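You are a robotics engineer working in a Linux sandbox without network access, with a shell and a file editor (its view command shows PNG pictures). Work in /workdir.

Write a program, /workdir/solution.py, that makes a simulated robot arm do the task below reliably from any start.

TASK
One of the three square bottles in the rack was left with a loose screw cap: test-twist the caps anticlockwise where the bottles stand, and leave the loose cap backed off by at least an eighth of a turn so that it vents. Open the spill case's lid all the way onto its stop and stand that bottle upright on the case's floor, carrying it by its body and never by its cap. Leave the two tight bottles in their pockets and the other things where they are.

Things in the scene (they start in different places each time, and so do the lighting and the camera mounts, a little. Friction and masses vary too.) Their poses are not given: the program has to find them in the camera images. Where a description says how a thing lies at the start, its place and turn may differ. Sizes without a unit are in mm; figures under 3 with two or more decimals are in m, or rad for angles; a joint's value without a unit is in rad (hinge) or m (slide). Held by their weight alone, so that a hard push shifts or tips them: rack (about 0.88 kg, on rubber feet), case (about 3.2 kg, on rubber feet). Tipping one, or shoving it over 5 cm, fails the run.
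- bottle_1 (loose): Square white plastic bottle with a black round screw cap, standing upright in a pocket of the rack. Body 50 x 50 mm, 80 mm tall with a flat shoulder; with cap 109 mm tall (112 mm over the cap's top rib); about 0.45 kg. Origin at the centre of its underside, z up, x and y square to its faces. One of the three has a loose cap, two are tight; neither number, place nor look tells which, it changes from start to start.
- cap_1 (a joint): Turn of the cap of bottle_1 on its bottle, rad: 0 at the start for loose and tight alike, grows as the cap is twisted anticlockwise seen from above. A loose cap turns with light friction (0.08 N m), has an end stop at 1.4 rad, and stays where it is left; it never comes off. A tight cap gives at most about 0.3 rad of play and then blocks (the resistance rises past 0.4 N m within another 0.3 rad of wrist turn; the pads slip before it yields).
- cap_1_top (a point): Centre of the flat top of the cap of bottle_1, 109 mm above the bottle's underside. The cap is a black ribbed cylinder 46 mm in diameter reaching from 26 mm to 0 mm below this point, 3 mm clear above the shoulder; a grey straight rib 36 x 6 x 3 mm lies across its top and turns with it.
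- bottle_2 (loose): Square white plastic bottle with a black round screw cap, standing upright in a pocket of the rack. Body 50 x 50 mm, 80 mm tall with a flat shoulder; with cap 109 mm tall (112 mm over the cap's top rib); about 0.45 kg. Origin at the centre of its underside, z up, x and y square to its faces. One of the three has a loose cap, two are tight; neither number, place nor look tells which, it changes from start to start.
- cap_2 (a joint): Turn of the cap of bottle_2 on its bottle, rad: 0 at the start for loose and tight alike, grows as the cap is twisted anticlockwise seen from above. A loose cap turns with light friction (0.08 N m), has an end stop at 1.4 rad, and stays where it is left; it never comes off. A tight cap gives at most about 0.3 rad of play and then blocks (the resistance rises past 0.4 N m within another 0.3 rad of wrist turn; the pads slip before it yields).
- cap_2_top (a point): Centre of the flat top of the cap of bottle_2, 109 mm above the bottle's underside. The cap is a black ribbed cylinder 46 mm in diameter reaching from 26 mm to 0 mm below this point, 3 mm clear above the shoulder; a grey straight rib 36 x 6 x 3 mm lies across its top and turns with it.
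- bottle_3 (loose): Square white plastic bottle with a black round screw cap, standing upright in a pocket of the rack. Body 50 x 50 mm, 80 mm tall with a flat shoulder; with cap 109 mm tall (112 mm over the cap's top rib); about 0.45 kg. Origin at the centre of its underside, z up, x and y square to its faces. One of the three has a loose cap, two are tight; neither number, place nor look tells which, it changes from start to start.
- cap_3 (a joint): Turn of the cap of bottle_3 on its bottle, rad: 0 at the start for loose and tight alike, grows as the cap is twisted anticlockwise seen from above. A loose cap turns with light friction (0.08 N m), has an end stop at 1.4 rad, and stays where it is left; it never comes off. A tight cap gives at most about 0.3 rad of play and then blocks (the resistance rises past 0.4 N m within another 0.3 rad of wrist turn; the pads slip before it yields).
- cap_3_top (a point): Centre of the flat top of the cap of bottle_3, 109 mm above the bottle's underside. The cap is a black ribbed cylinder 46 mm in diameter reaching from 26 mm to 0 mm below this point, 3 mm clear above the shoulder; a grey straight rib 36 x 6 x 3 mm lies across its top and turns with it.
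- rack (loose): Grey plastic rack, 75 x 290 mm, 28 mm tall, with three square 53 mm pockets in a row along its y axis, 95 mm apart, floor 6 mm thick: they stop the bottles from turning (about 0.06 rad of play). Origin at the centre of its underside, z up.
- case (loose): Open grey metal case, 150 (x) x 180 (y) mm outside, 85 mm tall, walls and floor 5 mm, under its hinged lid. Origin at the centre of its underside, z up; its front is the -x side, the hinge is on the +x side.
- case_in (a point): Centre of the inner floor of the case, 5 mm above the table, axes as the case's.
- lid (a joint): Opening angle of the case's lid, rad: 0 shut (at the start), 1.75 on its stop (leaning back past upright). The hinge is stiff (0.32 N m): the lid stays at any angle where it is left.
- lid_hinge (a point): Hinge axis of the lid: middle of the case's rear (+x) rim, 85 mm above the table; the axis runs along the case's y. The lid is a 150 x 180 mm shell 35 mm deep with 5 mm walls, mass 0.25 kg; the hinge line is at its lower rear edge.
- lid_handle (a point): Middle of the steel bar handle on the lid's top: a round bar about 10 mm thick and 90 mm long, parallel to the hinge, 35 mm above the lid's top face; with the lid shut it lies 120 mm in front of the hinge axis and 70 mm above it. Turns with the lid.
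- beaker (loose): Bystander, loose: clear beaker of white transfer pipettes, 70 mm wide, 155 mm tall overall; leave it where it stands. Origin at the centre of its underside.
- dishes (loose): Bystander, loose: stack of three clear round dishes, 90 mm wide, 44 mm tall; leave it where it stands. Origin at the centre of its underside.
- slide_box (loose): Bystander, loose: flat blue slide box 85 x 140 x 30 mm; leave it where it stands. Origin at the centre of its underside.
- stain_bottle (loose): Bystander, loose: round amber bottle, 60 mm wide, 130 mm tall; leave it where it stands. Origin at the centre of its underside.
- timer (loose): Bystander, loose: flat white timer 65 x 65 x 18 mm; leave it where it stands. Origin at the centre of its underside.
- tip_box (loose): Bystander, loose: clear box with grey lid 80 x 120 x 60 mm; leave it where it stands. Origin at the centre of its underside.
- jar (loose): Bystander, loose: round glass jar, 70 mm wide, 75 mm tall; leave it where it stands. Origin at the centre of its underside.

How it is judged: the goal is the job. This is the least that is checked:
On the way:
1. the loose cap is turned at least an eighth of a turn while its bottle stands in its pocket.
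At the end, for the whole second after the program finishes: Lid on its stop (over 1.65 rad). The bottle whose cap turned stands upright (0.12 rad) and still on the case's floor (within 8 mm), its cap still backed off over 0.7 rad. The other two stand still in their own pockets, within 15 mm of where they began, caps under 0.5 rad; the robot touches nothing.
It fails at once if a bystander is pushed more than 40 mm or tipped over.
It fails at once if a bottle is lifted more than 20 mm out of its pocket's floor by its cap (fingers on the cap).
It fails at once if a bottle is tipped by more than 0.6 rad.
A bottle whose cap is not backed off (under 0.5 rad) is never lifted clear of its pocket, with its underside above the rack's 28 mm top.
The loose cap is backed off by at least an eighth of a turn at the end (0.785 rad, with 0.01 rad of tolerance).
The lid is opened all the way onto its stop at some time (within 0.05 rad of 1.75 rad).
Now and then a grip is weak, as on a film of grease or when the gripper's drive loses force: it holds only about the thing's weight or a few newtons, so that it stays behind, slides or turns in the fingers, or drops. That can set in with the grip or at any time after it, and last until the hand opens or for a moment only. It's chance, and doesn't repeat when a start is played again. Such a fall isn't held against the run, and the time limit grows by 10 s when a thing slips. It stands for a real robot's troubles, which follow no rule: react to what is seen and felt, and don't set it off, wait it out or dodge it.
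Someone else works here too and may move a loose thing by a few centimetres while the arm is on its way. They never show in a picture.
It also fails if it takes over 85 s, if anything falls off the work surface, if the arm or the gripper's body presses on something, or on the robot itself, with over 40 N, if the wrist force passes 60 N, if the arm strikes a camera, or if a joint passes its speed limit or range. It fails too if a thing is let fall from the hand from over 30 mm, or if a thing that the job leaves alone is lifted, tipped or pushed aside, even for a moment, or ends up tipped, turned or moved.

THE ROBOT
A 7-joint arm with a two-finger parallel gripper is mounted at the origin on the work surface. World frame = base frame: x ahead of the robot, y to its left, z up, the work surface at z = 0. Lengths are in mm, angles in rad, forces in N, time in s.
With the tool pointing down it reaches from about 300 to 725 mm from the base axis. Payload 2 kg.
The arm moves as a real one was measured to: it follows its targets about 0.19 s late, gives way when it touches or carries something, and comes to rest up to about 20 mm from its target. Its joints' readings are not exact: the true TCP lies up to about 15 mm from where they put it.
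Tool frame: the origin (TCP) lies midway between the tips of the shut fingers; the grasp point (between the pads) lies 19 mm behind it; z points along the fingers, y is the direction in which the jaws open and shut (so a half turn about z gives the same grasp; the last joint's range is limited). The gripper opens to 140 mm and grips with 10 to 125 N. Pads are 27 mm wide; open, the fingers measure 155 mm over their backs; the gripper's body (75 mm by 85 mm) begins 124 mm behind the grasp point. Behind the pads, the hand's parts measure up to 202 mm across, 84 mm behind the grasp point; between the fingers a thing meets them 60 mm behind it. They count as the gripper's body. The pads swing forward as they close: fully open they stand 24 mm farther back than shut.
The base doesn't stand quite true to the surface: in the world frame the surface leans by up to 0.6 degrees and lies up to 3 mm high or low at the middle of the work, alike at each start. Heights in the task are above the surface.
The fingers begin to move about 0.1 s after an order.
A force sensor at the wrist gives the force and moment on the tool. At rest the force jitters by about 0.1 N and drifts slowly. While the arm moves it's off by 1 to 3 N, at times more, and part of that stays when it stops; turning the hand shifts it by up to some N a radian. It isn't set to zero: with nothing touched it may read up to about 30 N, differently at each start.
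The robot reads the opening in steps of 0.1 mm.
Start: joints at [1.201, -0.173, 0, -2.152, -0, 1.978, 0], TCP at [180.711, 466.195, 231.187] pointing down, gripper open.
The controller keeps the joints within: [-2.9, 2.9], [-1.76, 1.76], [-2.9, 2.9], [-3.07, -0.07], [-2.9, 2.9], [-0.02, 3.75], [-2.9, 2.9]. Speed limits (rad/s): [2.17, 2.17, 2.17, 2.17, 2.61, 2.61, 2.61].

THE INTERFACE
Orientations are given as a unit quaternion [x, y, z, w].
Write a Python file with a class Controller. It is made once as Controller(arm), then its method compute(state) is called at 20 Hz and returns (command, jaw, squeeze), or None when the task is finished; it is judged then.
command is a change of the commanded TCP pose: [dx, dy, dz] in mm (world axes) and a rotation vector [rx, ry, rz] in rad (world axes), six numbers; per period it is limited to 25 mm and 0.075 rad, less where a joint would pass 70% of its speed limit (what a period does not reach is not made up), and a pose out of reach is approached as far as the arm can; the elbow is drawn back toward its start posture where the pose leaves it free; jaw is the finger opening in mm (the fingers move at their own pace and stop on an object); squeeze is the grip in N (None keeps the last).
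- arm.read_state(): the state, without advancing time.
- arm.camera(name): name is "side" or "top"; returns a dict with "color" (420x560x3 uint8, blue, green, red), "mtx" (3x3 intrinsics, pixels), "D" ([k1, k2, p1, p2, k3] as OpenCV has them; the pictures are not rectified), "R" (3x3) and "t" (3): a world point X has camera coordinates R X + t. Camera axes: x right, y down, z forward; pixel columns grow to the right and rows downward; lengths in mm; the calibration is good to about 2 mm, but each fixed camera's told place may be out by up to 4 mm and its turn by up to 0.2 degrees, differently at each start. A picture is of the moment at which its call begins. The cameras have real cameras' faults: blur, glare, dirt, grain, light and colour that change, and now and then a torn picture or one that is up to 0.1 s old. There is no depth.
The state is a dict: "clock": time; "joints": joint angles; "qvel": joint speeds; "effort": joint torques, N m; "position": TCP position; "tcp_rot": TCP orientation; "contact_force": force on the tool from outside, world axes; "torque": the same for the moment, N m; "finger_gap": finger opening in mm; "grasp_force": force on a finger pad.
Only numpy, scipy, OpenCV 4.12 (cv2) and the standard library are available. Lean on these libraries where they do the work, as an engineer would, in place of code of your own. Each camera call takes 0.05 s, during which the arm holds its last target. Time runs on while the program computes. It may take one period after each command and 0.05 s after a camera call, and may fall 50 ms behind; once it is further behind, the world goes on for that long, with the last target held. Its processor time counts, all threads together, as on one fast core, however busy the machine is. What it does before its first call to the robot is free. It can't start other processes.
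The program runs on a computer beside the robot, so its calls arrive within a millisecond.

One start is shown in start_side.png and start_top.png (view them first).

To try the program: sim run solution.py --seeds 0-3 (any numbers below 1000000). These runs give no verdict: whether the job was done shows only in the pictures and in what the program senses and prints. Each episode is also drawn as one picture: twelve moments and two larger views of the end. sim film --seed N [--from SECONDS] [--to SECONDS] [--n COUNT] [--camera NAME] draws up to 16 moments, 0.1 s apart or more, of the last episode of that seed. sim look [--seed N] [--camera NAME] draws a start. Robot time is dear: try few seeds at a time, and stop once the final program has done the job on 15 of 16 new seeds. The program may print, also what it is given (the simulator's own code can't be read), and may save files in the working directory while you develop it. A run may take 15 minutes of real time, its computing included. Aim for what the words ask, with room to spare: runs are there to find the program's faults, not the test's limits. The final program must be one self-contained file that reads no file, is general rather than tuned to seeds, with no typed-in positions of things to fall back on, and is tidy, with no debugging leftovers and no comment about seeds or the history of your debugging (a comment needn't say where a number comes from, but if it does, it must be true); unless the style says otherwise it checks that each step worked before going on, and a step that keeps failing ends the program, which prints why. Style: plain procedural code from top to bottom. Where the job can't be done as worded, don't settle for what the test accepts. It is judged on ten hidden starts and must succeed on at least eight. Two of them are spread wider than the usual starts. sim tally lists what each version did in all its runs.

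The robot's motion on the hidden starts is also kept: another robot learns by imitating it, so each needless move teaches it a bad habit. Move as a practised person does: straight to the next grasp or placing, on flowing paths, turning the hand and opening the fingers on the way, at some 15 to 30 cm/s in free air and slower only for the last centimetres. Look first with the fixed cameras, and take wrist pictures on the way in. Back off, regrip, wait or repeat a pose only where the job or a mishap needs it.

View /workdir/start_side.png

View /workdir/start_top.png

```bash
cd /workdir; ls -la; sim --help; sim run --help; sim look --help; sim film --help; nproc; python3 -V
```

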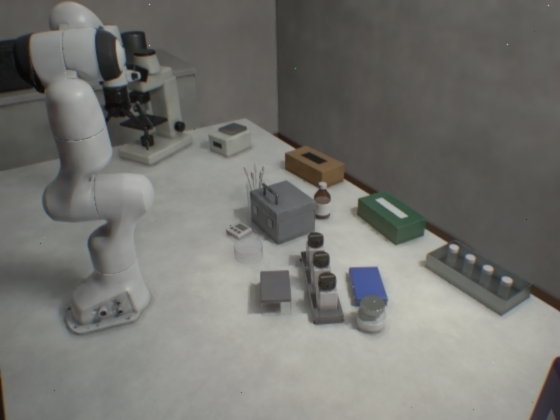

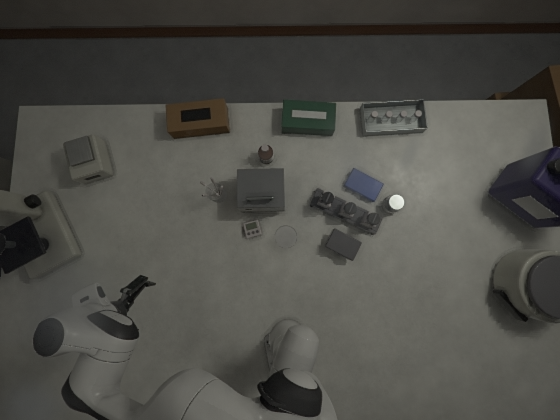

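```text
total 456
drwxr-xr-x  3 agent agent   4096 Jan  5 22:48 .
drwxr-xr-x 23 root  root    4096 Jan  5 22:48 ..
drwxr-xr-x  2 agent agent   4096 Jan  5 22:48 pics
-rw-r--r--  1 agent agent 221905 Jan  1  1970 start_side.png
-rw-r--r--  1 agent agent 225702 Jan  1  1970 start_top.png
usage: sim [-h] {run,look,film,tally} ...

positional arguments:
  {run,look,film,tally}

options:
  -h, --help            show this help message and exit
usage: sim run [-h] [--seeds SEEDS] [--film] program

positional arguments:
  program

options:
  -h, --help     show this help message and exit
  --seeds SEEDS
  --film
usage: sim look [-h] [--seed SEED] [--camera CAMERA]

options:
  -h, --help       show this help message and exit
  --seed SEED
  --camera CAMERA
usage: sim film [-h] [--seed SEED] [--from START] [--to STOP] [--n N]
                [--camera CAMERA]

options:
  -h, --help       show this help message and exit
  --seed SEED
  --from START
  --to STOP
  --n N
  --camera CAMERA
4
Python 3.13.15
```

```bash
cd /workdir; mkdir -p dev data; cat > dev/grab.py <<'E'
import numpy as np, pickle, os, time, glob
class Controller:
    def __init__(s, arm): s.arm=arm
    def compute(s, st):
        d={'state':st,'side':[], 'top':[]}
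        for i in range(5):
            for c in ('side','top'): d[c].append(s.arm.camera(c))
        name='/workdir/data/g_%d.pkl'%time.time_ns()
        pickle.dump(d,open(name,'wb'))
        print(name)
        np.set_printoptions(precision=4,suppress=True)
        print(st)
        for c in ('side','top'):
            k=d[c][0]; print(c,k['mtx'],k['D'],k['R'],-np.array(k['R']).T@k['t'])
        return None
E
time sim run dev/grab.py --seeds 0-1; sim look --seed 2; ls pics data; sim tally; pip list 2>/dev/null
```

```text
seed 0: ran (1.8 s)
  peaks (forces smoothed over 0.04 s; joint_speed as a share of its limit): {'wrist_N': 0.03, 'joint_speed': 0.0}
  printed:
    /workdir/data/g_1799215263529462970.pkl
    {'clock': 0.0, 'joints': array([ 1.201 , -0.1679,  0.    , -2.1519, -0.    ,  1.9786,  0.    ]), 'qvel': array([-0.0037, -0.0012, -0.0031, -0.0001,  0.0019,  0.0058,  0.0005]), 'effort': array([ -0.1784, -26.4057,  -0.3411,  24.3905,   0.6524,   2.6802,
            -0.0203]), 'position': array([180.5057, 465.6753, 228.377 ]), 'tcp_rot': array([ 0.8251,  0.565 , -0.0022,  0.0015]), 'contact_force': array([ 3.0153,  5.483 , -9.164 ]), 'torque': array([ 0.1387, -0.185 , -0.0668]), 'grasp_force': 0.0, 'finger_gap': 139.956}
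    side [[467.8012   0.     279.5   ]
     [  0.     467.8012 209.5   ]
     [  0.       0.       1.    ]] [0. 0. 0. 0. 0.] [[ 0.8653 -0.5013  0.0047]
     [-0.2525 -0.4439 -0.8598]
     [ 0.433   0.7428 -0.5106]] [ -113.5244 -1092.8682   875.1124]
    top [[307.7667   0.     283.56  ]
     [  0.     307.7667 205.7317]
     [  0.       0.       1.    ]] [0. 0. 0. 0. 0.] [[-0.0058 -1.      0.0066]
     [-0.9862  0.0047 -0.1655]
     [ 0.1654 -0.0074 -0.9862]] [ 341.4902   25.2291 1237.9574]
seed 1: ran (1.8 s)
  peaks (forces smoothed over 0.04 s; joint_speed as a share of its limit): {'wrist_N': 0.03, 'joint_speed': 0.0}
  printed:
    /workdir/data/g_1799215264199888192.pkl
    {'clock': 0.0, 'joints': array([ 1.201 , -0.1679,  0.    , -2.1519,  0.    ,  1.9786, -0.    ]), 'qvel': array([-0.0032,  0.0002,  0.0038,  0.0031,  0.0023,  0.003 ,  0.0016]), 'effort': array([ -0.1756, -26.3846,  -0.331 ,  24.4155,   0.6711,   2.6883,
            -0.0207]), 'position': array([180.5078, 465.6786, 228.3704]), 'tcp_rot': array([ 0.825 ,  0.5651, -0.0022,  0.0015]), 'contact_force': array([ 0.7302, -5.4499, -2.3691]), 'torque': array([-0.0593,  0.0108, -0.059 ]), 'grasp_force': 0.0, 'finger_gap': 139.956}
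    side [[467.8012   0.     279.5   ]
     [  0.     467.8012 209.5   ]
     [  0.       0.       1.    ]] [0. 0. 0. 0. 0.] [[ 0.8557 -0.5167 -0.0274]
     [-0.2886 -0.4326 -0.8542]
     [ 0.4295  0.7388 -0.5193]] [ -113.9002 -1078.2663   889.2269]
    top [[307.7667   0.     283.56  ]
     [  0.     307.7667 205.7317]
     [  0.       0.       1.    ]] [0. 0. 0. 0. 0.] [[-0.0199 -0.9998  0.0017]
     [-0.9846  0.0193 -0.1737]
     [ 0.1736 -0.0051 -0.9848]] [ 326.6394   35.1511 1260.6791]
2 run
picture: /workdir/pics/look_1.png
data:
g_1799215263529462970.pkl
g_1799215264199888192.pkl

pics:
look_1.png
version 1, dev/grab.py: 2 runs, on seeds 0-1; peak wrist force 0 N, highest fall 0 mm, largest shift of a thing to be left alone 0 mm
The program as it stands hasn't run.

real	0m12.072s
user	0m0.067s
sys	0m0.007s
```

```bash
cd /workdir; sed -i '/print(st)/,/k=d\[c\]/d' dev/grab.py; cat dev/grab.py; sim run dev/grab.py --seeds 2-23 | grep -E "seed|pkl" > data/log.txt; cat data/log.txt | head -6
python3 - <<'E'
import re,os,glob
t=open('data/log.txt').read()
for s,f in re.findall(r'seed (\d+):.*?(/workdir\S+pkl)',t,re.S): os.rename(f,'data/s%s.pkl'%s)
for i,f in enumerate(sorted(glob.glob('data/g_*'))): os.rename(f,'data/s%d.pkl'%i)
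E
ls data; python3 -c "import cv2,scipy,numpy;print(cv2.__version__,scipy.__version__)"; python3 -c "import matplotlib"
```

View /workdir/pics/look_1.png

```text
import numpy as np, pickle, os, time, glob
class Controller:
    def __init__(s, arm): s.arm=arm
    def compute(s, st):
        d={'state':st,'side':[], 'top':[]}
        for i in range(5):
            for c in ('side','top'): d[c].append(s.arm.camera(c))
        name='/workdir/data/g_%d.pkl'%time.time_ns()
        pickle.dump(d,open(name,'wb'))
        print(name)
        np.set_printoptions(precision=4,suppress=True)
        return None
seed 2: ran (1.8 s)
    /workdir/data/g_1799215410501453856.pkl
seed 3: ran (1.8 s)
    /workdir/data/g_1799215411996928908.pkl
seed 4: ran (1.8 s)
    /workdir/data/g_1799215411772615141.pkl
log.txt
s0.pkl
s1.pkl
s10.pkl
s11.pkl
s12.pkl
s13.pkl
s14.pkl
s15.pkl
s16.pkl
s17.pkl
s18.pkl
s19.pkl
s2.pkl
s20.pkl
s21.pkl
s22.pkl
s23.pkl
s3.pkl
s4.pkl
s5.pkl
s6.pkl
s7.pkl
s8.pkl
s9.pkl
4.12.0 1.16.1
Traceback (most recent call last):
  File "<string>", line 1, in <module>
    import matplotlib
ModuleNotFoundError: No module named 'matplotlib'
```

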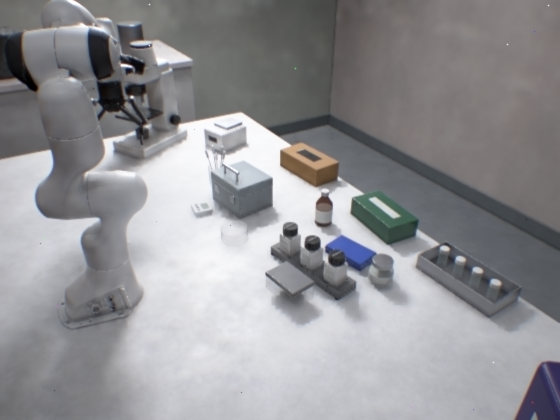

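```bash
cd /workdir; cat > dev/tile.py <<'E'
import pickle,cv2,numpy as np
for cam,(x0,y0,x1,y1) in (('top',(160,110,440,290)),('side',(170,140,450,360))):
  for part in (0,1):
    ims=[]
    for s in range(12*part,12*part+12):
        d=pickle.load(open(f'data/s{s}.pkl','rb'))
        im=d[cam][0]['color'][y0:y1,x0:x1]
        im=cv2.resize(im,None,fx=2,fy=2,interpolation=cv2.INTER_CUBIC)
        cv2.putText(im,str(s),(5,20),0,0.7,(0,255,255),2)
        ims.append(im)
    cv2.imwrite(f'pics/t_{cam}{part}.png',np.vstack([np.hstack(ims[i:i+3]) for i in range(0,12,3)]))
E
python3 dev/tile.py
```

View /workdir/pics/t_top0.png

View /workdir/pics/t_side0.png

View /workdir/pics/t_top1.png

View /workdir/pics/t_side1.png

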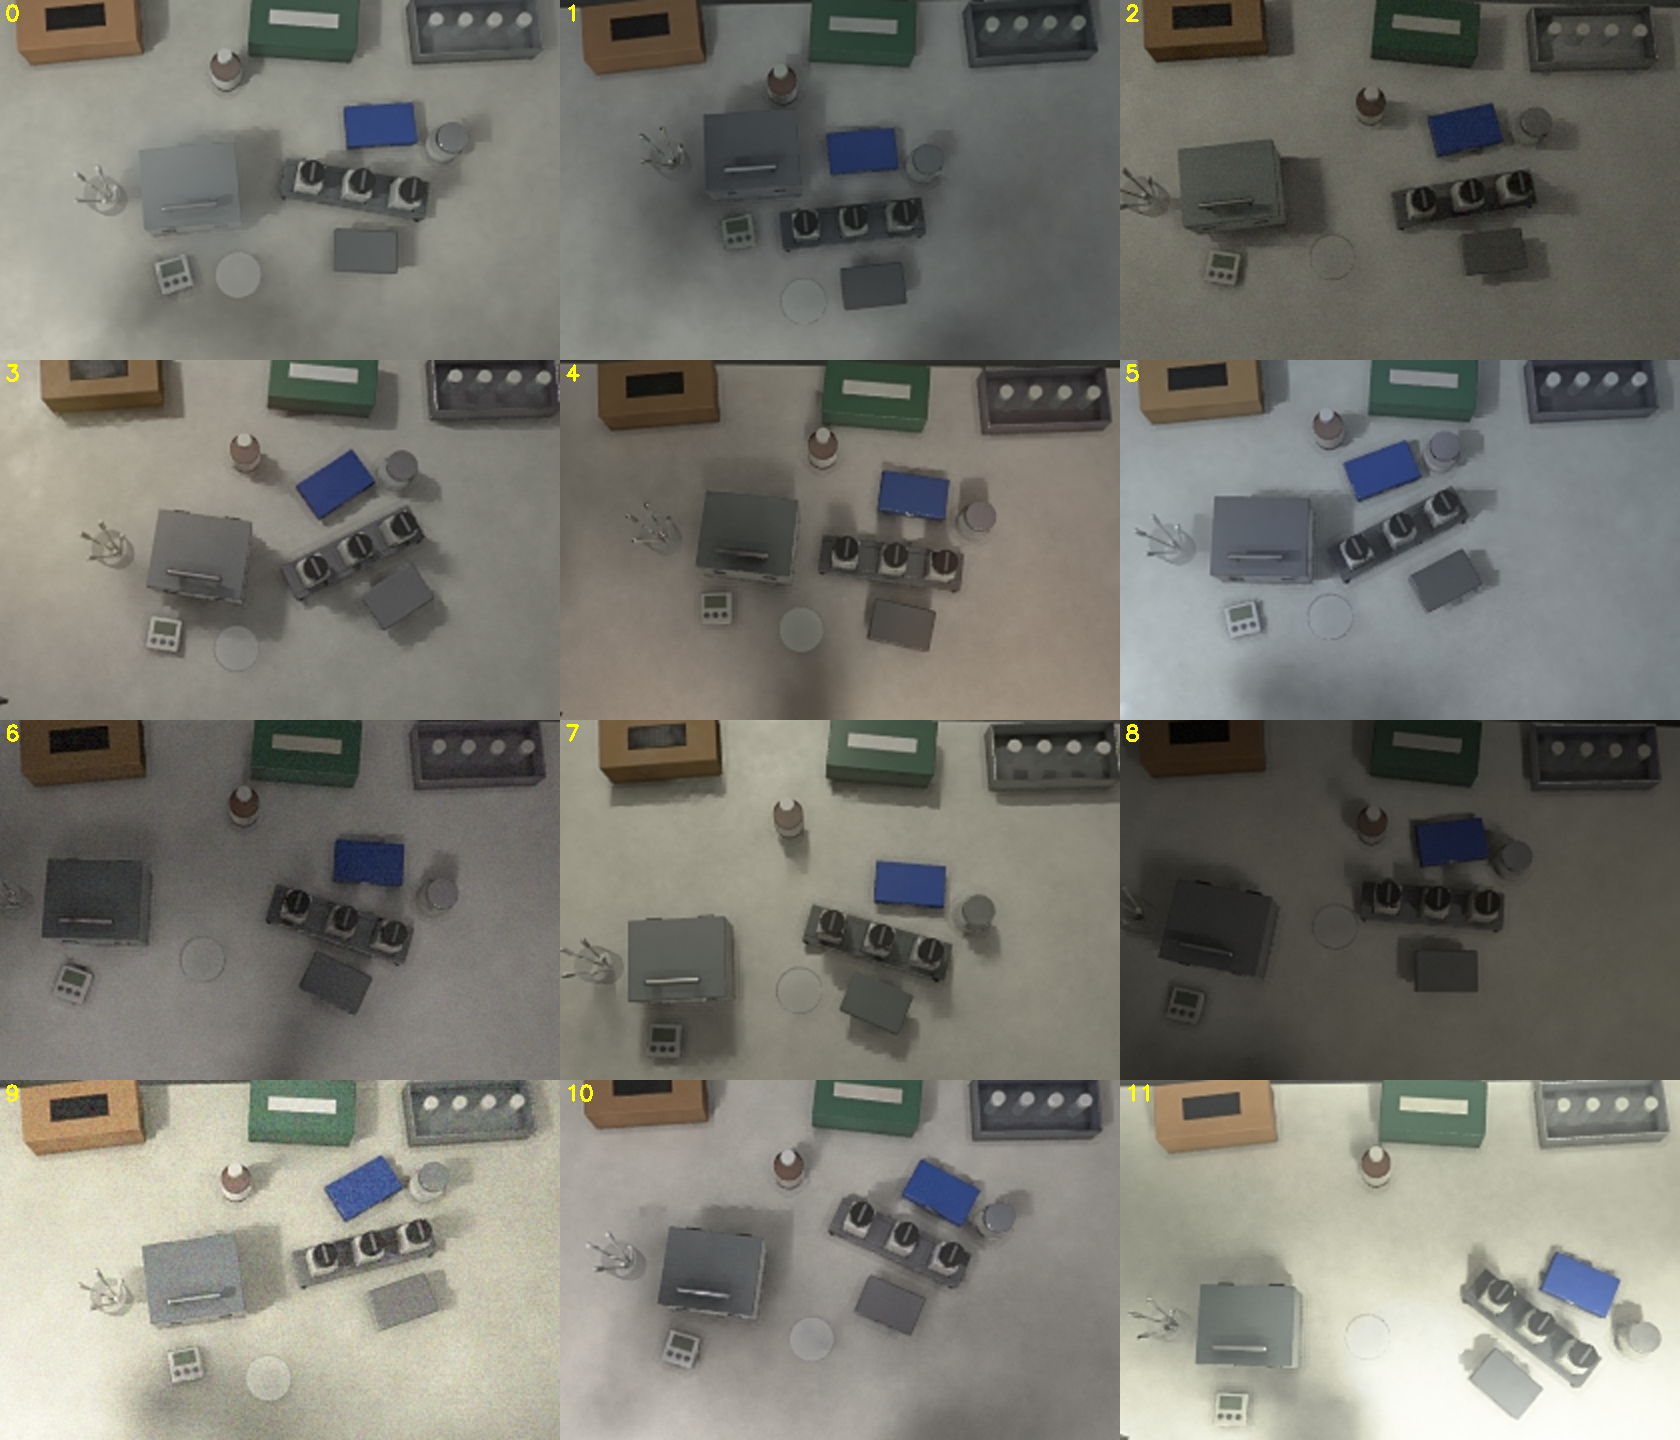

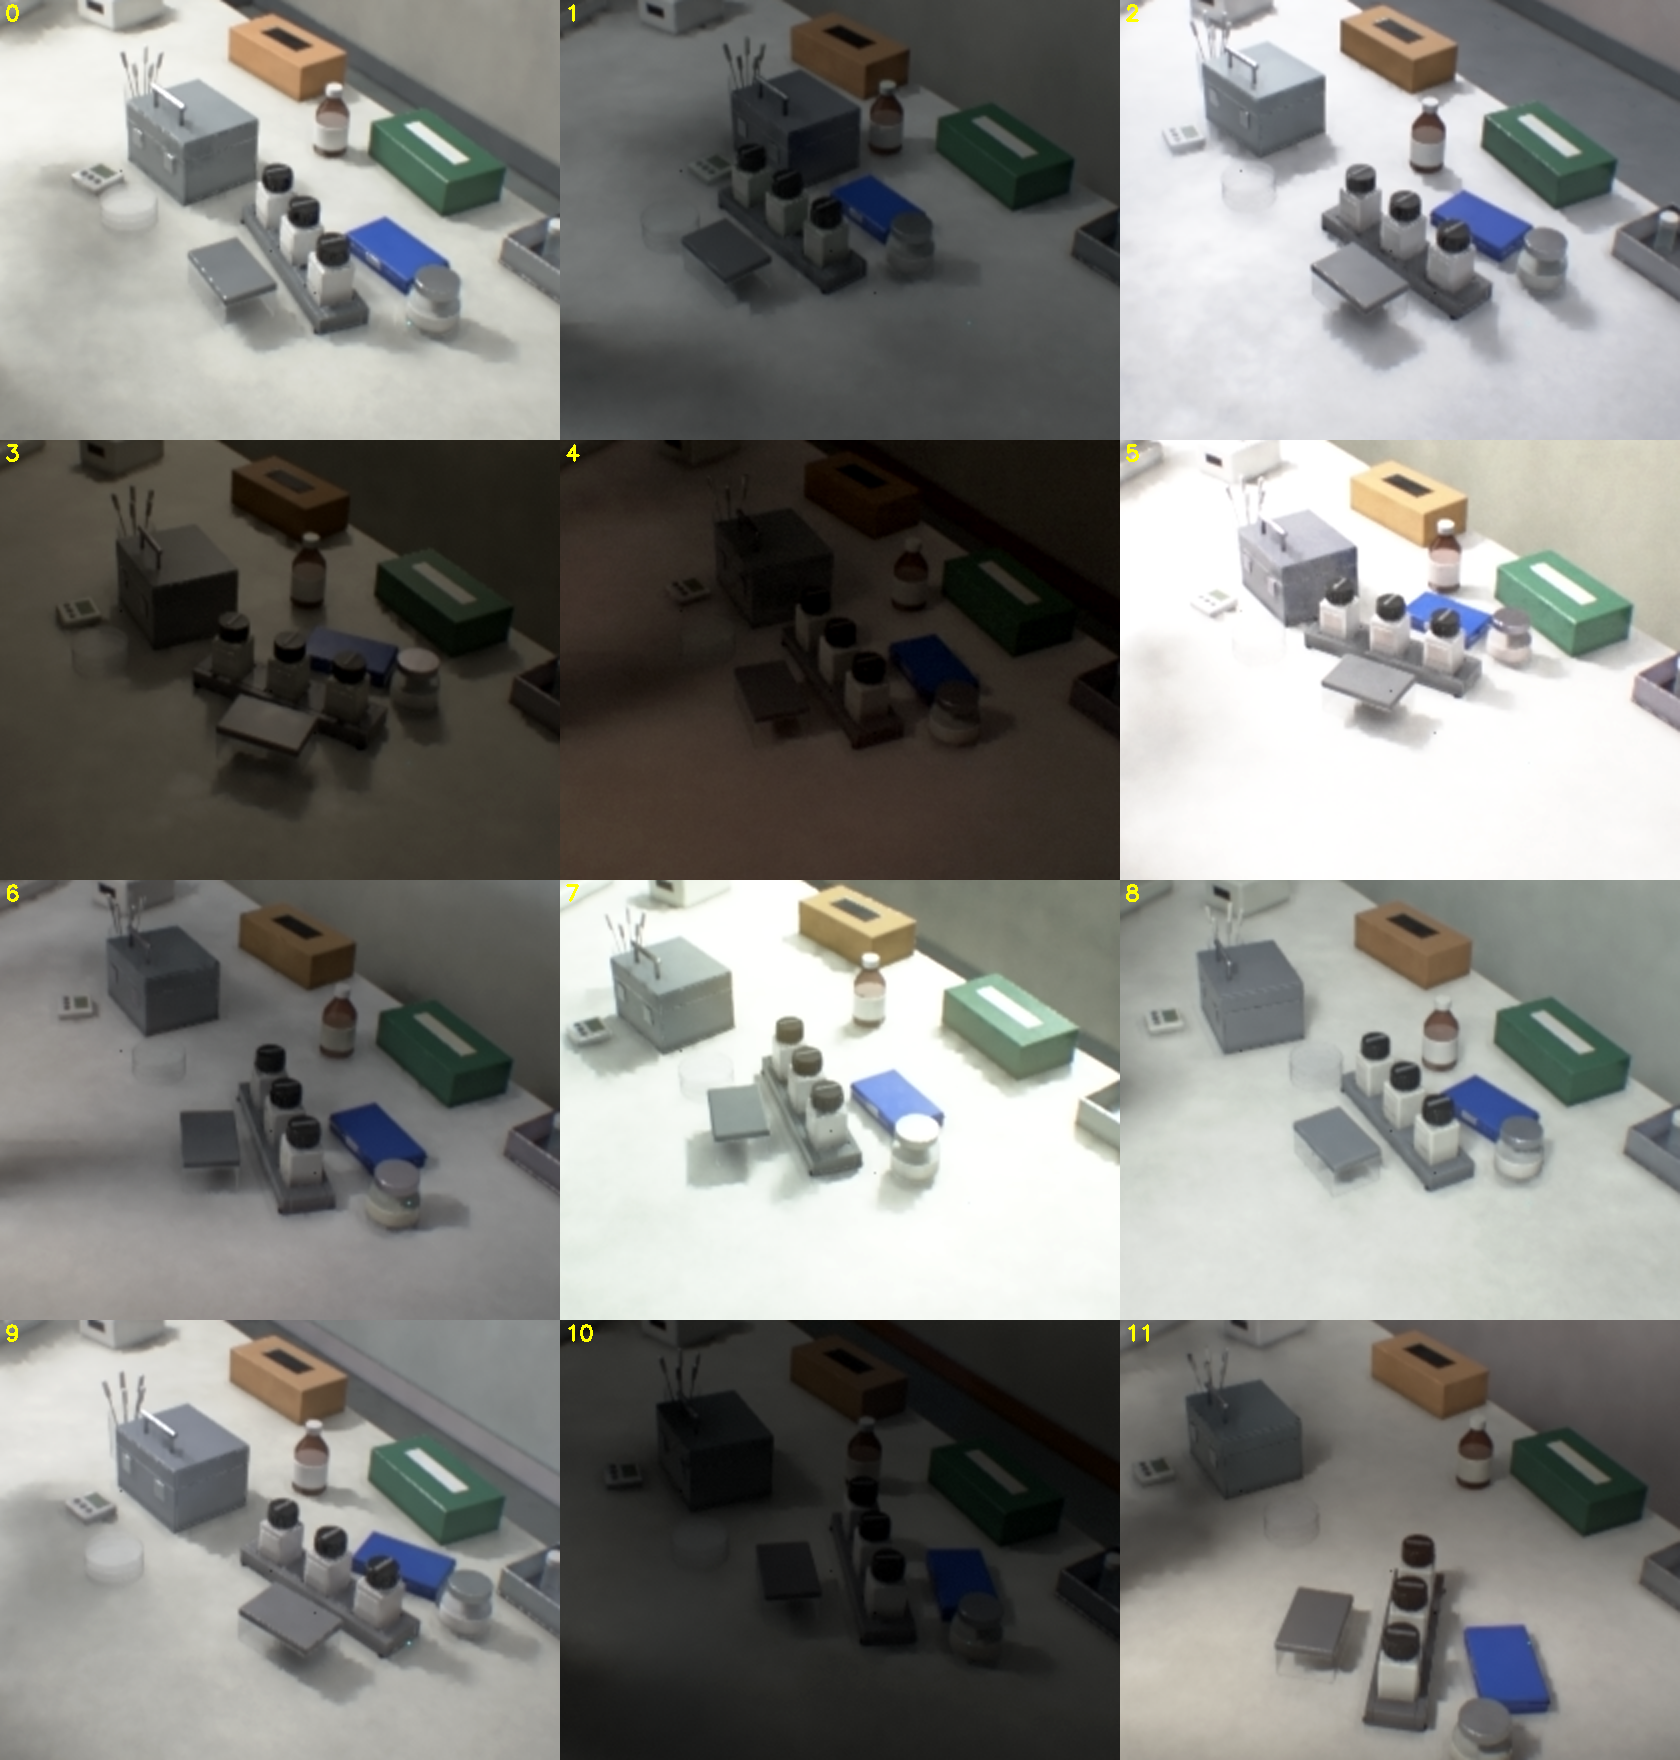

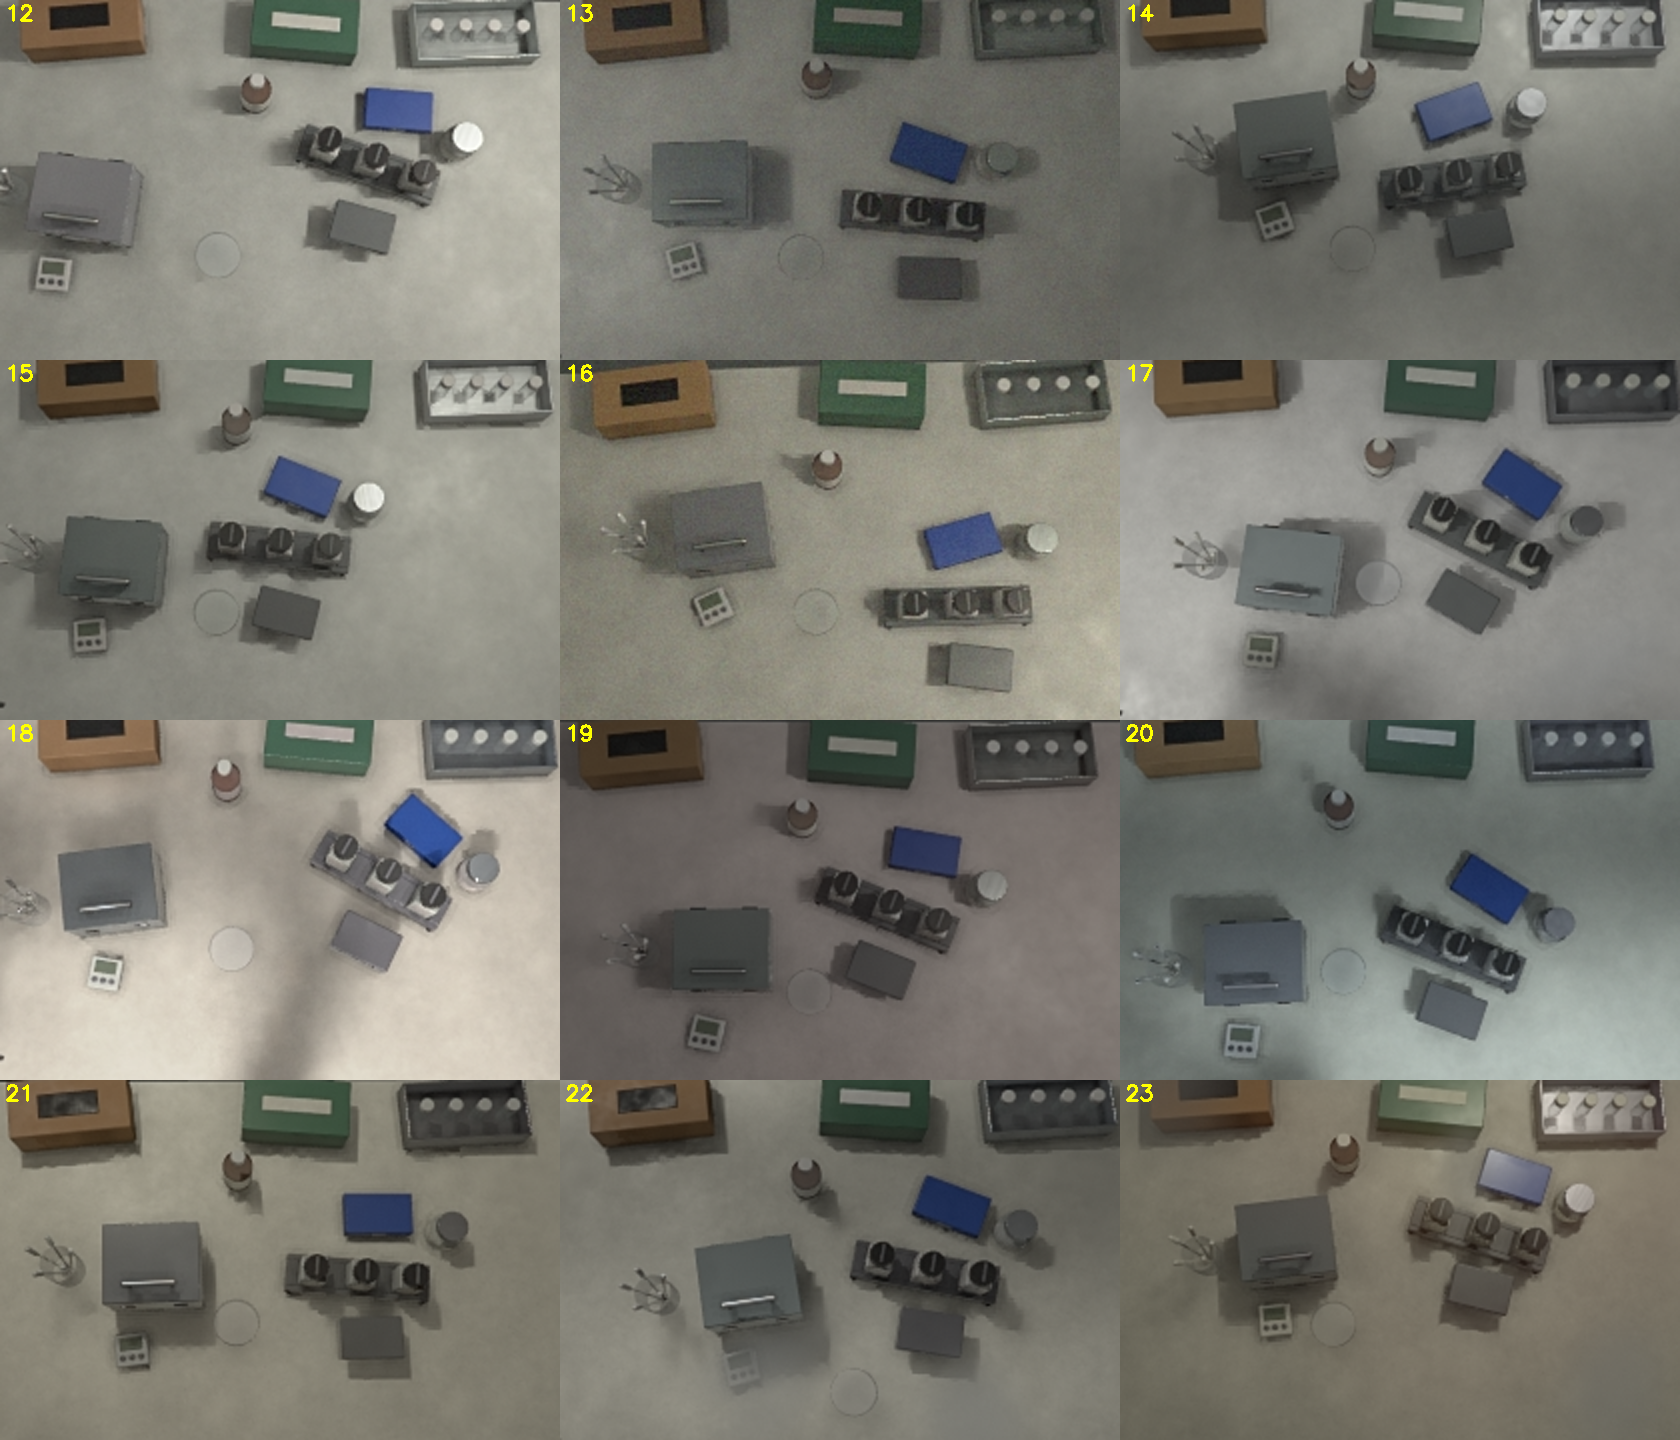

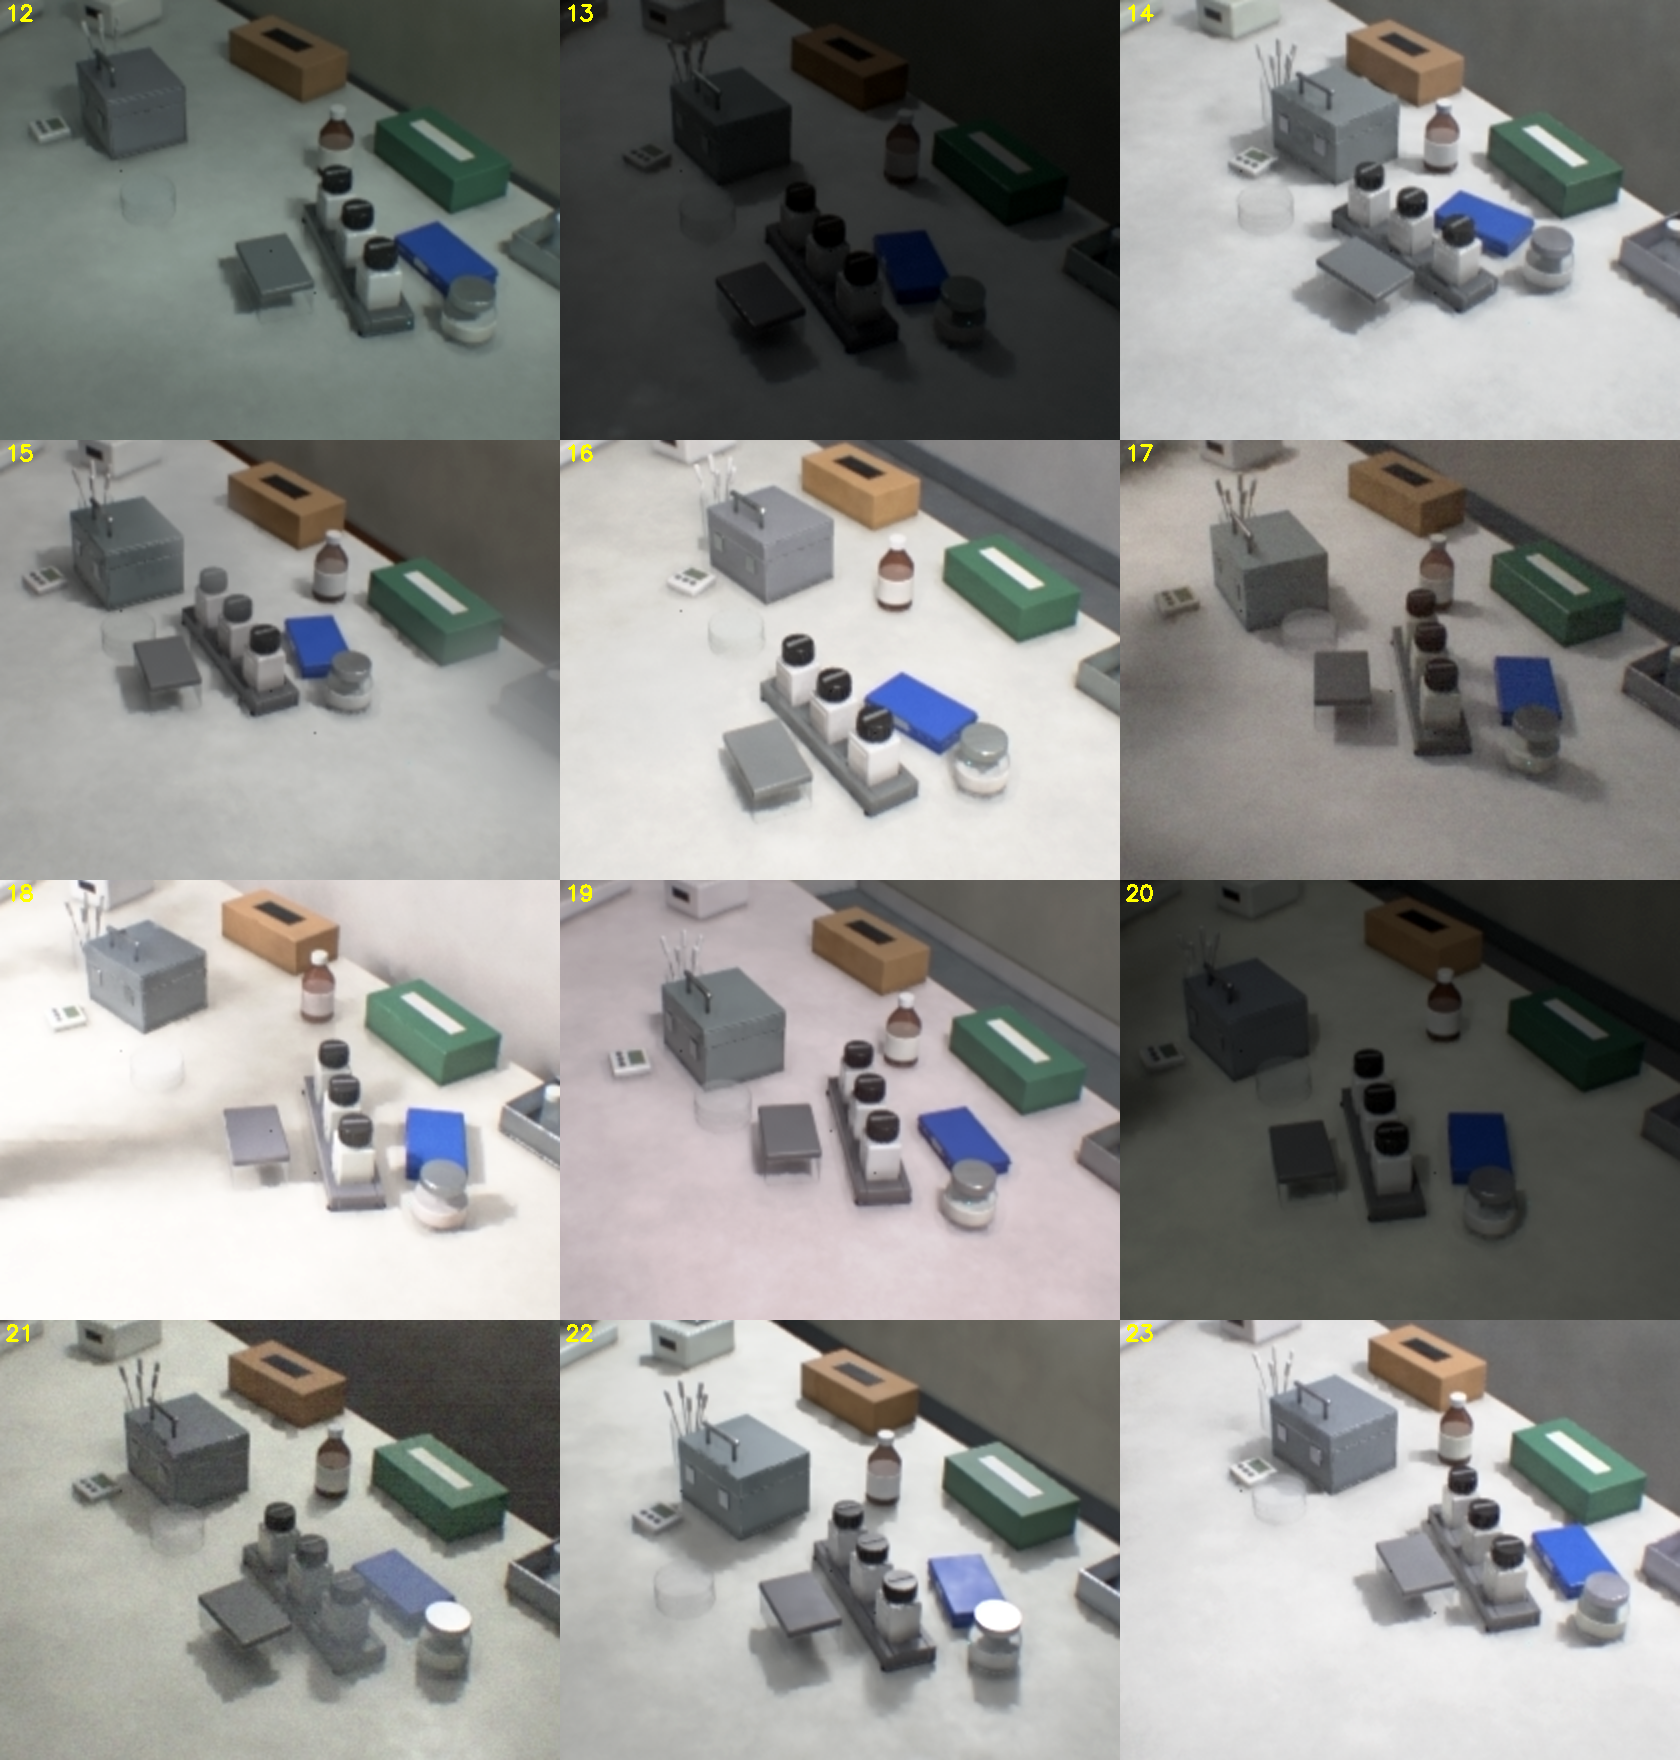

